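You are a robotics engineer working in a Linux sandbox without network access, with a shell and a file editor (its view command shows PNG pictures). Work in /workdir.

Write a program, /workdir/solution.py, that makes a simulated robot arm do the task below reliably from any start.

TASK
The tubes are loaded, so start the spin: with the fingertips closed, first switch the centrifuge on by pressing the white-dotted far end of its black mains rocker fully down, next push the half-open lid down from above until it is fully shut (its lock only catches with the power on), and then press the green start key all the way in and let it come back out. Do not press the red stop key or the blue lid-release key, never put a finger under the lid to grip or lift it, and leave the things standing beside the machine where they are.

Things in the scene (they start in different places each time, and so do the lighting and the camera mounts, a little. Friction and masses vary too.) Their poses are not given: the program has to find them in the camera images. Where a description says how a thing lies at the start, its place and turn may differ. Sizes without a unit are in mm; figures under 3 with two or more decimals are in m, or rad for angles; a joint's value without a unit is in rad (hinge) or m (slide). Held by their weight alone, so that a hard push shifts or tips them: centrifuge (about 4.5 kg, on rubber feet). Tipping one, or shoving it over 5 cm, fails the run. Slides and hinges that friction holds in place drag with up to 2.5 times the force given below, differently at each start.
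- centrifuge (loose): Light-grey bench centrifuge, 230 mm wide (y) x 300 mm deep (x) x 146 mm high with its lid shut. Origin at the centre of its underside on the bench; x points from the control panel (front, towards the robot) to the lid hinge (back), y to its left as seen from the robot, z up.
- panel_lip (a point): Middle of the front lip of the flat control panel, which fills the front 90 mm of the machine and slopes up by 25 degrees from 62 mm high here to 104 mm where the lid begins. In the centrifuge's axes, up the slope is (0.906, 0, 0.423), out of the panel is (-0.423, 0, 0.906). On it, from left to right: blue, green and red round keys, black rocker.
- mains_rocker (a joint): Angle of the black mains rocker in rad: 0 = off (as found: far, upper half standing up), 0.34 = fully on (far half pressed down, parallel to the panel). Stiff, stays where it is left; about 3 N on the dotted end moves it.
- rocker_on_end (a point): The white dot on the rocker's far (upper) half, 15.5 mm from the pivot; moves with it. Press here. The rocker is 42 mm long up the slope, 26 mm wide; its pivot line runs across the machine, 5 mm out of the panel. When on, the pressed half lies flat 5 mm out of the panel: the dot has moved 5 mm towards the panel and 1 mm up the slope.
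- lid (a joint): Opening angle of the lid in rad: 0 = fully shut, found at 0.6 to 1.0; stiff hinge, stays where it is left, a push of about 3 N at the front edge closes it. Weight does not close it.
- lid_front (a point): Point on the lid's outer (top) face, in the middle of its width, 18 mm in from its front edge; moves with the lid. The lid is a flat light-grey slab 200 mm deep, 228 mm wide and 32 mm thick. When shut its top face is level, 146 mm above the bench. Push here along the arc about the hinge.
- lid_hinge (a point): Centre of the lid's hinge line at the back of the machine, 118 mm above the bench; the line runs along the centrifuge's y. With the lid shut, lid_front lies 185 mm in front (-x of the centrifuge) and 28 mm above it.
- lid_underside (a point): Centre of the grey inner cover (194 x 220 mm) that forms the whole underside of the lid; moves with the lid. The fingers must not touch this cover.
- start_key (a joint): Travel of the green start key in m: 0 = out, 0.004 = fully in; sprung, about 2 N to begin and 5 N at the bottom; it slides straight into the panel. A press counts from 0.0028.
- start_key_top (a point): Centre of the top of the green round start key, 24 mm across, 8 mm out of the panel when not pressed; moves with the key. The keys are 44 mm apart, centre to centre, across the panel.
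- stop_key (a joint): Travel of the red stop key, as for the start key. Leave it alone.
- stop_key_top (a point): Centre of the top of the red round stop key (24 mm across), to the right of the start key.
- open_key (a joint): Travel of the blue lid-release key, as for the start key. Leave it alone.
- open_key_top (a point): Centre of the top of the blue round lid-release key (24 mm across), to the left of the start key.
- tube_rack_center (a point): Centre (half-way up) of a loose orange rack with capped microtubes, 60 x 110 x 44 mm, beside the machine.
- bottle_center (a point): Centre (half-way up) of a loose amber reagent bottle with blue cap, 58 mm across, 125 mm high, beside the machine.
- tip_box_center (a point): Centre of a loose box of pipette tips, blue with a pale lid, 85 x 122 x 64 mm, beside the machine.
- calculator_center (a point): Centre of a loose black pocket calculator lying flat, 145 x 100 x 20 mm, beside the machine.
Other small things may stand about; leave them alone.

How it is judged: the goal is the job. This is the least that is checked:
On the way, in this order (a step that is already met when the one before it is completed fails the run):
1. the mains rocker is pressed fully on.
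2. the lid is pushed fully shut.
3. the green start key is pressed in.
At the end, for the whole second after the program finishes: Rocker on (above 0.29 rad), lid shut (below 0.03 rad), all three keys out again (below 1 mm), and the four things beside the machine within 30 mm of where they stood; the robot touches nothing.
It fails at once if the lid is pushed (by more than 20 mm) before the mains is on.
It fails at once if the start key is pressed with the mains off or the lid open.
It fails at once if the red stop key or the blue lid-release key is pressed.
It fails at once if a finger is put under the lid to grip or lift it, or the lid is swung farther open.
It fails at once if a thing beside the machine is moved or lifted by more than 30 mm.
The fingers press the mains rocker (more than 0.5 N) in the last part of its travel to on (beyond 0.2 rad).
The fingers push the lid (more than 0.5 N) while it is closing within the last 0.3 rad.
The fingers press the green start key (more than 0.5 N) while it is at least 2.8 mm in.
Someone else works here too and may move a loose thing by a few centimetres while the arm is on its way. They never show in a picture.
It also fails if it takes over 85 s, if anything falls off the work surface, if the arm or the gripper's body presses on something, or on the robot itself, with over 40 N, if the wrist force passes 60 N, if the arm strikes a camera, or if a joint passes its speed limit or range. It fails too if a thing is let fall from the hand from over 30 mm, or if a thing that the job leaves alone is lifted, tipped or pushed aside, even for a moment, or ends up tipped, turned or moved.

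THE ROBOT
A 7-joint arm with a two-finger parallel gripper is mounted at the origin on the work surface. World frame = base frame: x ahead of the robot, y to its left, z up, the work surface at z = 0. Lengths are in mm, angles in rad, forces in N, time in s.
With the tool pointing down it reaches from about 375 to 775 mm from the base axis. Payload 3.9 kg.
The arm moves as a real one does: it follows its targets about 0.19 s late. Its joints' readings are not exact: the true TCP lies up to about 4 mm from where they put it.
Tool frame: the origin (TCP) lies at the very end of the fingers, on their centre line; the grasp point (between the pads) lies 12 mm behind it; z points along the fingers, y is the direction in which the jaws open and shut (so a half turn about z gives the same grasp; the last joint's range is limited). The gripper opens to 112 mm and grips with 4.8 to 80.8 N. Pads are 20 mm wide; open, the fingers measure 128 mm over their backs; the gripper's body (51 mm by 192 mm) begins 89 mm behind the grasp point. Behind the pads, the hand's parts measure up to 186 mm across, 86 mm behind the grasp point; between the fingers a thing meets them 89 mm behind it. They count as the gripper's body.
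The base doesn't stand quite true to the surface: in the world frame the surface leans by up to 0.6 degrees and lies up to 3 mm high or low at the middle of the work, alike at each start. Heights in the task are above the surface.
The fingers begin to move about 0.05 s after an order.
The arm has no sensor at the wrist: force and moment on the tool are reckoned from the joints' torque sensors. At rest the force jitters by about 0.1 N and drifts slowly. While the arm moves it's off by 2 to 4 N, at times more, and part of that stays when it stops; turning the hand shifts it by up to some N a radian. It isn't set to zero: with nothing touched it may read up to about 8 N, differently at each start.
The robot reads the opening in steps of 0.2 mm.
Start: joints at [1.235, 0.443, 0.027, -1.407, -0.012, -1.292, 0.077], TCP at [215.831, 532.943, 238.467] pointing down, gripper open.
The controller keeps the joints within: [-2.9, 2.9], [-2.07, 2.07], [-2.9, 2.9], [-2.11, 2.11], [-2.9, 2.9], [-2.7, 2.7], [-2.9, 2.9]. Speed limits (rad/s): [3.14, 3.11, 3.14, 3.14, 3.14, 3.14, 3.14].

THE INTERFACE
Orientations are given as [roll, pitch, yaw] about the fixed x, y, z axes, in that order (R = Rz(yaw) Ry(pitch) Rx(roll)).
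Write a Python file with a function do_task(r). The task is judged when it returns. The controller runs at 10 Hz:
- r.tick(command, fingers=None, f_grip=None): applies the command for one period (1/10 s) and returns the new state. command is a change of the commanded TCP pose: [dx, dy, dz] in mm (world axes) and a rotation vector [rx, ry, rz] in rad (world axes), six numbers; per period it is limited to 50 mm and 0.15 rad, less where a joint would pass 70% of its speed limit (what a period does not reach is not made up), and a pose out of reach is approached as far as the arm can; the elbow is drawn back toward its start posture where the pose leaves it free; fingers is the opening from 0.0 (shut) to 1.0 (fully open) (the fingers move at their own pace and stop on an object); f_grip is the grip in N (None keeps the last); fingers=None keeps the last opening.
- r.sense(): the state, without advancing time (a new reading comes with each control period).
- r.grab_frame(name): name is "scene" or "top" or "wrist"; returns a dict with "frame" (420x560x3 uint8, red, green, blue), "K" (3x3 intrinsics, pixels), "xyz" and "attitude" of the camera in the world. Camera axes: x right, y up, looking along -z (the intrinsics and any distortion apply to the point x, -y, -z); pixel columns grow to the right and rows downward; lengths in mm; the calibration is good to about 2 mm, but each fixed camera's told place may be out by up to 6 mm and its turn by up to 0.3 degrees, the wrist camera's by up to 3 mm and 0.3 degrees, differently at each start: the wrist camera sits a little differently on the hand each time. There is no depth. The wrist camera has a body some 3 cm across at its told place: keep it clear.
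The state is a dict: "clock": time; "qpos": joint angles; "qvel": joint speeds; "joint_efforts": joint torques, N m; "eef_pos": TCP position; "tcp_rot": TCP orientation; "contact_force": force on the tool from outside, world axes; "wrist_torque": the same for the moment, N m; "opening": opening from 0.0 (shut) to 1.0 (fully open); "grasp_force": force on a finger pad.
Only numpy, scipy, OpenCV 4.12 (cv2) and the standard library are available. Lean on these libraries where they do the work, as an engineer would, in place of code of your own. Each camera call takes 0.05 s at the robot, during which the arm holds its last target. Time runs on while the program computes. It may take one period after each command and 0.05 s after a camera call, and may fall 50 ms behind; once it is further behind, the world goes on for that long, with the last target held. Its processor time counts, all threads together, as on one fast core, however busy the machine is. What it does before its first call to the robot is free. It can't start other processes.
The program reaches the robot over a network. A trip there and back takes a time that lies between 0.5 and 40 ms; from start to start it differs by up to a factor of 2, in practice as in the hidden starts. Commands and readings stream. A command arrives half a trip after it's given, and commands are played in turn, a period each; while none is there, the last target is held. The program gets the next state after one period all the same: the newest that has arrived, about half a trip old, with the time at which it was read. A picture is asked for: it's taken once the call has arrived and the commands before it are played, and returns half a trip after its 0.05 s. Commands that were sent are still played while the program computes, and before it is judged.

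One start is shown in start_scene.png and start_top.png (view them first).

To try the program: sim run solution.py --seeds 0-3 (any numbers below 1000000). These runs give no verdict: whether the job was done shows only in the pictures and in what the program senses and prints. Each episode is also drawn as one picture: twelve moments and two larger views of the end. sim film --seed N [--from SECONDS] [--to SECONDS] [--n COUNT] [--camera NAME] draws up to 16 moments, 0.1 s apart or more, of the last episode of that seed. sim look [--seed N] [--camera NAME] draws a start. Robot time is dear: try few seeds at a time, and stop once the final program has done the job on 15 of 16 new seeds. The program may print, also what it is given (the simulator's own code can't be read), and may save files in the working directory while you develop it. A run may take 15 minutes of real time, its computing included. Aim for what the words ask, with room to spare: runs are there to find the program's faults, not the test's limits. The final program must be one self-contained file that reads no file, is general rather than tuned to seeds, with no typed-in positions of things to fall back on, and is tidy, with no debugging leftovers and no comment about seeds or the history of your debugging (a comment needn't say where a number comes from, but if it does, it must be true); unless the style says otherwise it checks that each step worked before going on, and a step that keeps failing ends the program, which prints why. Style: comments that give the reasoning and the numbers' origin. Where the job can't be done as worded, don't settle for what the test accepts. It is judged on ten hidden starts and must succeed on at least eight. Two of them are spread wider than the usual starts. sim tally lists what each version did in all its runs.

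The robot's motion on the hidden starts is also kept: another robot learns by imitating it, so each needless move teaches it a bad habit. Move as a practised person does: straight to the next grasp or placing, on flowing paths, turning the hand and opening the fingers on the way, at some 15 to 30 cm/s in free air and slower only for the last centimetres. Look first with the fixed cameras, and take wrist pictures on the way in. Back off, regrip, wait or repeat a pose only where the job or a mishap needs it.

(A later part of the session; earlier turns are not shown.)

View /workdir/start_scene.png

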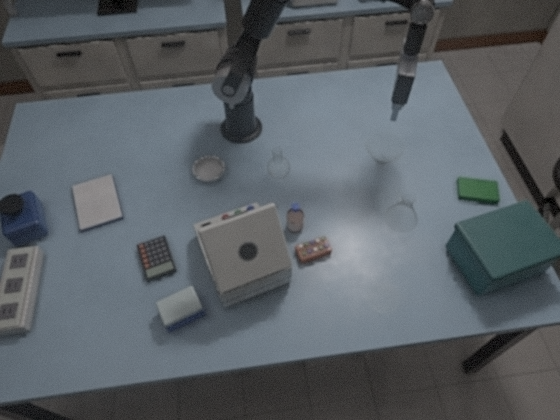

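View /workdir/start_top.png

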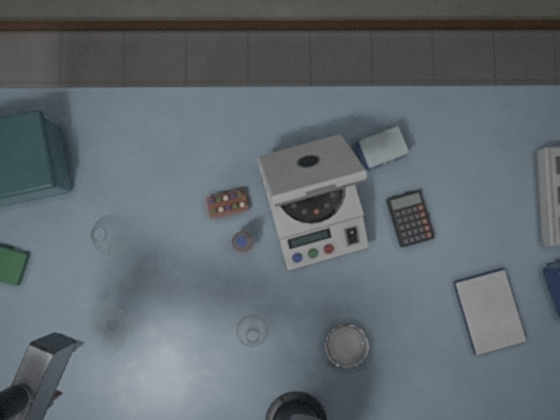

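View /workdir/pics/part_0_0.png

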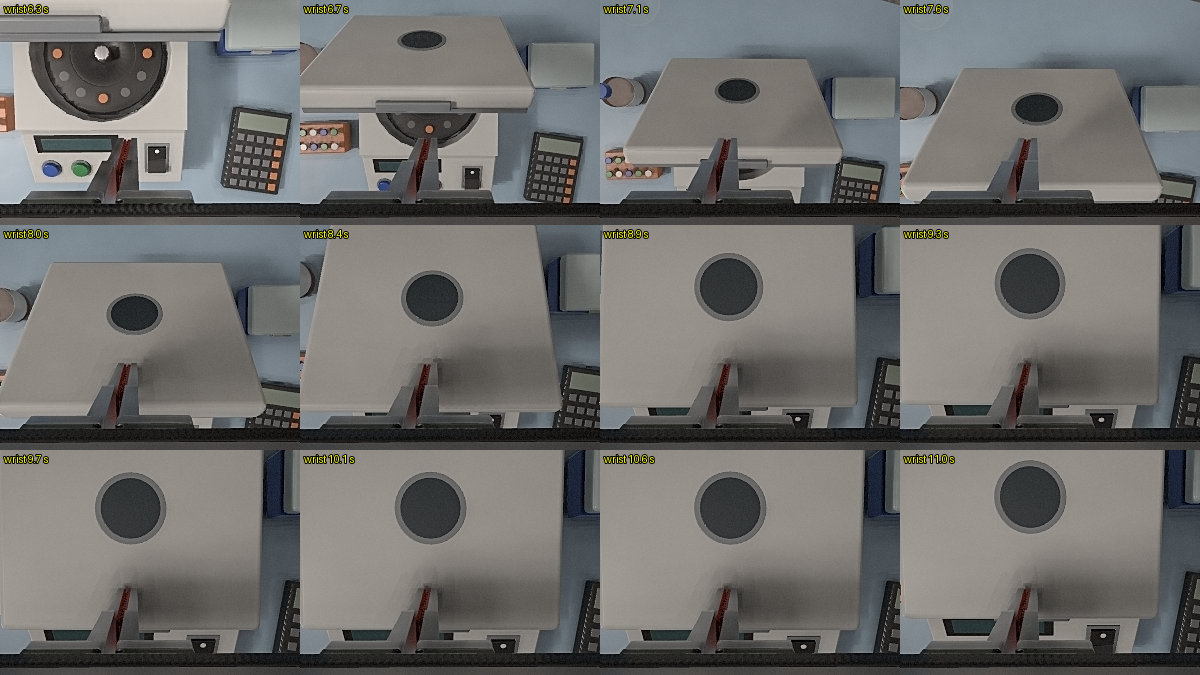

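```bash
cd /workdir; sim run dbg.py --seeds 1-7
```

```text
seed 1: ran (15.13 s)
  peaks (forces smoothed over 0.04 s; joint_speed as a share of its limit): {'wrist_N': 26.88, 'joint_speed': 0.22}
  printed:
    survey [415.71 120.21  62.  ] yaw 0.473 lid 0.71 cam [ 2.84 -1.25  0.53]
    2.0 look bgrd lip [420.41 113.56  65.22] yaw 0.490 rk True 0.0 tip [-138.14  114.55  218.57] 16ms
    2.5 look bgrd lip [419.69 113.08  65.61] yaw 0.488 rk True 0.0 tip [-136.2     4.7   196.52] 16ms
    3.0 look grd lip [419.59 112.52  65.73] yaw 0.488 rk True 0.0 tip [-124.65  -67.87  143.85] 14ms
    4.8 PUSH err [ 1.24  0.31 -0.3 ] short -0.9 lean 0.21 q4 -1.93
    5.3 look grd lip [419.7  112.39  65.61] yaw 0.489 rk True 0.35 tip [-113.98  -70.25  118.88] 13ms
    5.7 look bgd lip [419.71 112.3   66.05] yaw 0.489 rk True 0.35 tip [-97.82 -53.85 188.89] 12ms
    9.5 PUSH err [-0.03  0.38 -1.7 ] short -1.7 lean 0.21 q4 -1.80
    10.5 look bgrd lip [420.09 113.29  66.07] yaw 0.487 rk True 0.35 tip [-125.44   28.37  160.56] 14ms
    10.9 look bgrd lip [420.24 113.48  65.64] yaw 0.488 rk True 0.35 tip [-147.96   35.5   128.29] 16ms
    12.5 PUSH err [-0.3   0.09 -0.16] short -0.0 lean 0.07 q4 -2.03
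    Mains on, lid shut, start key pressed and released.
    tag 472.58
seed 2: ran (15.8 s)
  peaks (forces smoothed over 0.04 s; joint_speed as a share of its limit): {'wrist_N': 31.17, 'joint_speed': 0.23}
  printed:
    survey [459.82  48.96  62.  ] yaw -0.336 lid 0.84 cam [ 0.38 -1.46 -1.24]
    2.2 look bgrd lip [453.67  49.35  64.85] yaw -0.321 rk True 0.0 tip [-203.32   77.52  220.07] 15ms
    2.7 look bgrd lip [453.13  49.68  64.71] yaw -0.321 rk True 0.0 tip [-141.99   -7.88  197.46] 12ms
    3.2 look grd lip [452.92  50.34  64.45] yaw -0.320 rk True 0.0 tip [-121.52  -69.92  144.24] 15ms
    4.9 PUSH err [ 0.23 -0.27 -0.35] short -0.4 lean 0.17 q4 -1.98
    5.5 look grd lip [452.93  50.88  65.52] yaw -0.324 rk True 0.42 tip [-110.93  -72.25  121.78] 15ms
    5.9 look bgd lip [453.08  50.46  66.12] yaw -0.324 rk True 0.42 tip [-90.62 -56.27 190.43] 18ms
    10.2 PUSH err [-0.06  0.68 -2.93] short -2.9 lean 0.21 q4 -1.76
    11.1 look brd lip [452.76  50.6   65.85] yaw -0.324 rk True 0.42 tip [-112.27   24.78  163.2 ] 12ms
    11.5 look bgrd lip [453.55  50.48  65.5 ] yaw -0.323 rk True 0.42 tip [-148.09   38.23  125.95] 16ms
    13.2 PUSH err [-0.62 -0.11 -1.01] short -0.7 lean 0.21 q4 -2.04
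    Mains on, lid shut, start key pressed and released.
    tag 484.03
seed 3: ran (16.36 s)
  peaks (forces smoothed over 0.04 s; joint_speed as a share of its limit): {'wrist_N': 22.99, 'joint_speed': 0.28}
  printed:
    survey [426.73 -96.97  62.  ] yaw 0.296 lid 0.64 cam [1.08 0.01 0.39]
    2.7 look bgrd lip [427.89 -90.14  64.92] yaw 0.306 rk True 0.0 tip [-147.69  103.19  214.56] 16ms
    3.1 look bgrd lip [427.22 -90.6   66.33] yaw 0.306 rk True 0.0 tip [-139.99   -4.26  194.4 ] 19ms
    3.6 look grd lip [427.05 -91.32  66.46] yaw 0.307 rk True 0.0 tip [-127.17  -66.66  143.19] 12ms
    5.5 PUSH err [ 0.61  0.15 -2.38] short -2.4 lean 0.21 q4 -1.86
    6.1 look grd lip [427.29 -91.62  66.7 ] yaw 0.308 rk True 0.32 tip [-114.72  -69.13  120.8 ] 14ms
    6.5 look bgd lip [427.21 -91.45  66.85] yaw 0.308 rk True 0.32 tip [-102.14  -52.99  190.39] 13ms
    10.6 PUSH err [-0.04  0.22 -3.83] short -3.8 lean 0.21 q4 -1.81
    11.5 look brd lip [427.86 -90.75  66.23] yaw 0.307 rk True 0.32 tip [-108.19   21.59  166.74] 13ms
    12.0 look bgrd lip [427.92 -90.46  65.46] yaw 0.306 rk True 0.32 tip [-147.44   36.04  128.84] 16ms
    13.8 PUSH err [ 0.81  0.49 -0.78] short -1.0 lean 0.05 q4 -2.03
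    Mains on, lid shut, start key pressed and released.
    tag 497.07
seed 4: ran (16.36 s)
  peaks (forces smoothed over 0.04 s; joint_speed as a share of its limit): {'wrist_N': 31.74, 'joint_speed': 0.22}
  printed:
    survey [486.66   2.14  62.  ] yaw 0.063 lid 0.83 cam [ 1.07  1.02 -2.32]
    2.5 look bgrd lip [492.8    4.26  64.97] yaw 0.092 rk True 0.0 tip [-185.79   94.36  216.27] 19ms
    2.9 look bgrd lip [491.89   3.64  65.95] yaw 0.091 rk True 0.0 tip [-146.95   -8.65  194.77] 16ms
    3.4 look grd lip [491.62   2.97  66.13] yaw 0.092 rk True 0.0 tip [-123.66  -71.    145.05] 15ms
    5.3 PUSH err [ 1.79  0.47 -1.18] short -1.9 lean 0.21 q4 -1.84
    5.9 look grd lip [491.73   2.75  66.18] yaw 0.090 rk True 0.35 tip [-112.92  -71.    117.67] 15ms
    6.3 look bgd lip [491.68   2.53  66.46] yaw 0.091 rk True 0.35 tip [-94.28 -59.64 186.37] 14ms
    10.7 PUSH err [-0.05  1.34 -3.14] short -3.1 lean 0.21 q4 -1.66
    11.6 look brd lip [492.6    3.27  65.93] yaw 0.091 rk True 0.35 tip [-111.07   23.03  163.48] 15ms
    12.1 look bgrd lip [492.76   3.72  65.58] yaw 0.091 rk True 0.35 tip [-147.35   35.85  127.97] 15ms
    13.8 PUSH err [-0.99  0.83 -1.26] short -0.7 lean 0.21 q4 -2.01
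    Mains on, lid shut, start key pressed and released.
    tag 473.65
seed 5: ran (15.27 s)
  peaks (forces smoothed over 0.04 s; joint_speed as a share of its limit): {'wrist_N': 28.97, 'joint_speed': 0.2}
  printed:
    survey [443.5    3.55  62.  ] yaw -0.141 lid 0.62 cam [ 0.53  2.9  -0.78]
    2.4 look bgrd lip [445.56   4.56  64.44] yaw -0.118 rk True 0.0 tip [-191.93   91.86  219.68] 16ms
    2.8 look bgrd lip [445.05   4.49  65.28] yaw -0.118 rk True 0.0 tip [-147.11   -5.75  194.61] 17ms
    3.3 look grd lip [444.83   4.29  65.05] yaw -0.117 rk True 0.0 tip [-123.22  -70.98  145.47] 17ms
    5.1 PUSH err [ 0.03  0.12 -1.08] short -1.0 lean 0.20 q4 -1.96
    5.7 look grd lip [444.85   4.32  64.94] yaw -0.119 rk True 0.38 tip [-113.46  -71.44  120.47] 13ms
    6.1 look bgd lip [444.78   4.23  65.21] yaw -0.119 rk True 0.38 tip [-100.59  -52.12  188.35] 13ms
    9.6 PUSH err [-0.16  0.82 -1.98] short -2.0 lean 0.21 q4 -1.76
    10.5 look brd lip [445.37   4.35  65.49] yaw -0.121 rk True 0.38 tip [-112.42   25.43  164.8 ] 14ms
    11.0 look bgrd lip [445.56   4.53  65.35] yaw -0.120 rk True 0.38 tip [-147.2    36.36  126.71] 11ms
    12.7 PUSH err [ 0.26  0.13 -0.63] short -0.7 lean 0.14 q4 -2.03
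    Mains on, lid shut, start key pressed and released.
    tag 482.50
seed 6: ran (16.93 s)
  peaks (forces smoothed over 0.04 s; joint_speed as a share of its limit): {'wrist_N': 30.33, 'joint_speed': 0.26}
  printed:
    survey [417.89 -81.66  62.  ] yaw 0.186 lid 0.99 cam [ 0.47 -0.52  1.42]
    2.7 look bgrd lip [421.19 -76.58  64.72] yaw 0.197 rk True 0.0 tip [-158.08  100.08  214.35] 14ms
    3.2 look bgrd lip [420.3  -76.98  65.95] yaw 0.196 rk True 0.0 tip [-141.88   -5.13  193.94] 15ms
    3.6 look grd lip [420.1  -77.48  65.94] yaw 0.197 rk True 0.0 tip [-126.68  -67.32  143.34] 13ms
    5.4 PUSH err [ 1.63  0.38 -1.3 ] short -1.9 lean 0.21 q4 -1.90
    6.0 look grd lip [420.14 -77.64  65.8 ] yaw 0.195 rk True 0.36 tip [-110.96  -71.33  118.68] 19ms
    6.4 look bgd lip [420.08 -77.83  66.23] yaw 0.196 rk True 0.36 tip [-88.04 -60.4  186.09] 16ms
    11.1 PUSH err [-0.13  0.16 -3.25] short -3.2 lean 0.21 q4 -1.83
    12.0 look brd lip [420.88 -77.19  65.96] yaw 0.195 rk True 0.36 tip [-105.87   21.66  167.45] 11ms
    12.5 look bgrd lip [421.08 -76.8   65.52] yaw 0.195 rk True 0.36 tip [-147.68   35.71  129.71] 12ms
    14.3 PUSH err [ 0.36  0.54 -1.02] short -1.1 lean 0.03 q4 -2.03
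    Mains on, lid shut, start key pressed and released.
    tag 509.67
seed 7: ran (15.68 s)
  peaks (forces smoothed over 0.04 s; joint_speed as a share of its limit): {'wrist_N': 26.42, 'joint_speed': 0.2}
  printed:
    survey [466.74  64.32  62.  ] yaw 0.131 lid 0.71 cam [ 1.43 -0.17  0.47]
    2.2 look bgrd lip [468.57  69.25  65.51] yaw 0.146 rk True 0.0 tip [-173.83   88.07  218.49] 13ms
    2.7 look bgrd lip [467.75  68.8   66.08] yaw 0.144 rk True 0.0 tip [-142.99   -9.91  193.23] 14ms
    3.2 look grd lip [467.59  68.29  66.23] yaw 0.146 rk True 0.0 tip [-122.86  -72.03  142.77] 17ms
    5.1 PUSH err [ 1.75  0.71 -0.93] short -1.7 lean 0.21 q4 -1.90
    5.7 look grd lip [467.8   68.15  66.33] yaw 0.147 rk True 0.33 tip [-113.85  -69.85  121.38] 15ms
    6.1 look bgd lip [467.67  67.92  66.33] yaw 0.146 rk True 0.33 tip [-96.07 -54.32 192.54] 15ms
    10.1 PUSH err [ 0.14  0.52 -2.62] short -2.6 lean 0.21 q4 -1.70
    10.9 look brd lip [468.63  68.69  65.82] yaw 0.145 rk True 0.33 tip [-112.62   23.44  163.84] 13ms
    11.4 look bgrd lip [468.78  69.19  65.58] yaw 0.145 rk True 0.33 tip [-147.5    36.39  127.08] 14ms
    13.1 PUSH err [-0.64 -0.36 -0.89] short -0.5 lean 0.20 q4 -2.04
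    Mains on, lid shut, start key pressed and released.
    tag 469.31
seed 1 drawn, picture: /workdir/pics/film_18_1.png
seed 2 drawn, picture: /workdir/pics/film_18_2.png
seed 3 drawn, picture: /workdir/pics/film_18_3.png
seed 4 drawn, picture: /workdir/pics/film_18_4.png
seed 5 drawn, picture: /workdir/pics/film_18_5.png
seed 6 drawn, picture: /workdir/pics/film_18_6.png
seed 7 drawn, picture: /workdir/pics/film_18_7.png
7 run
```

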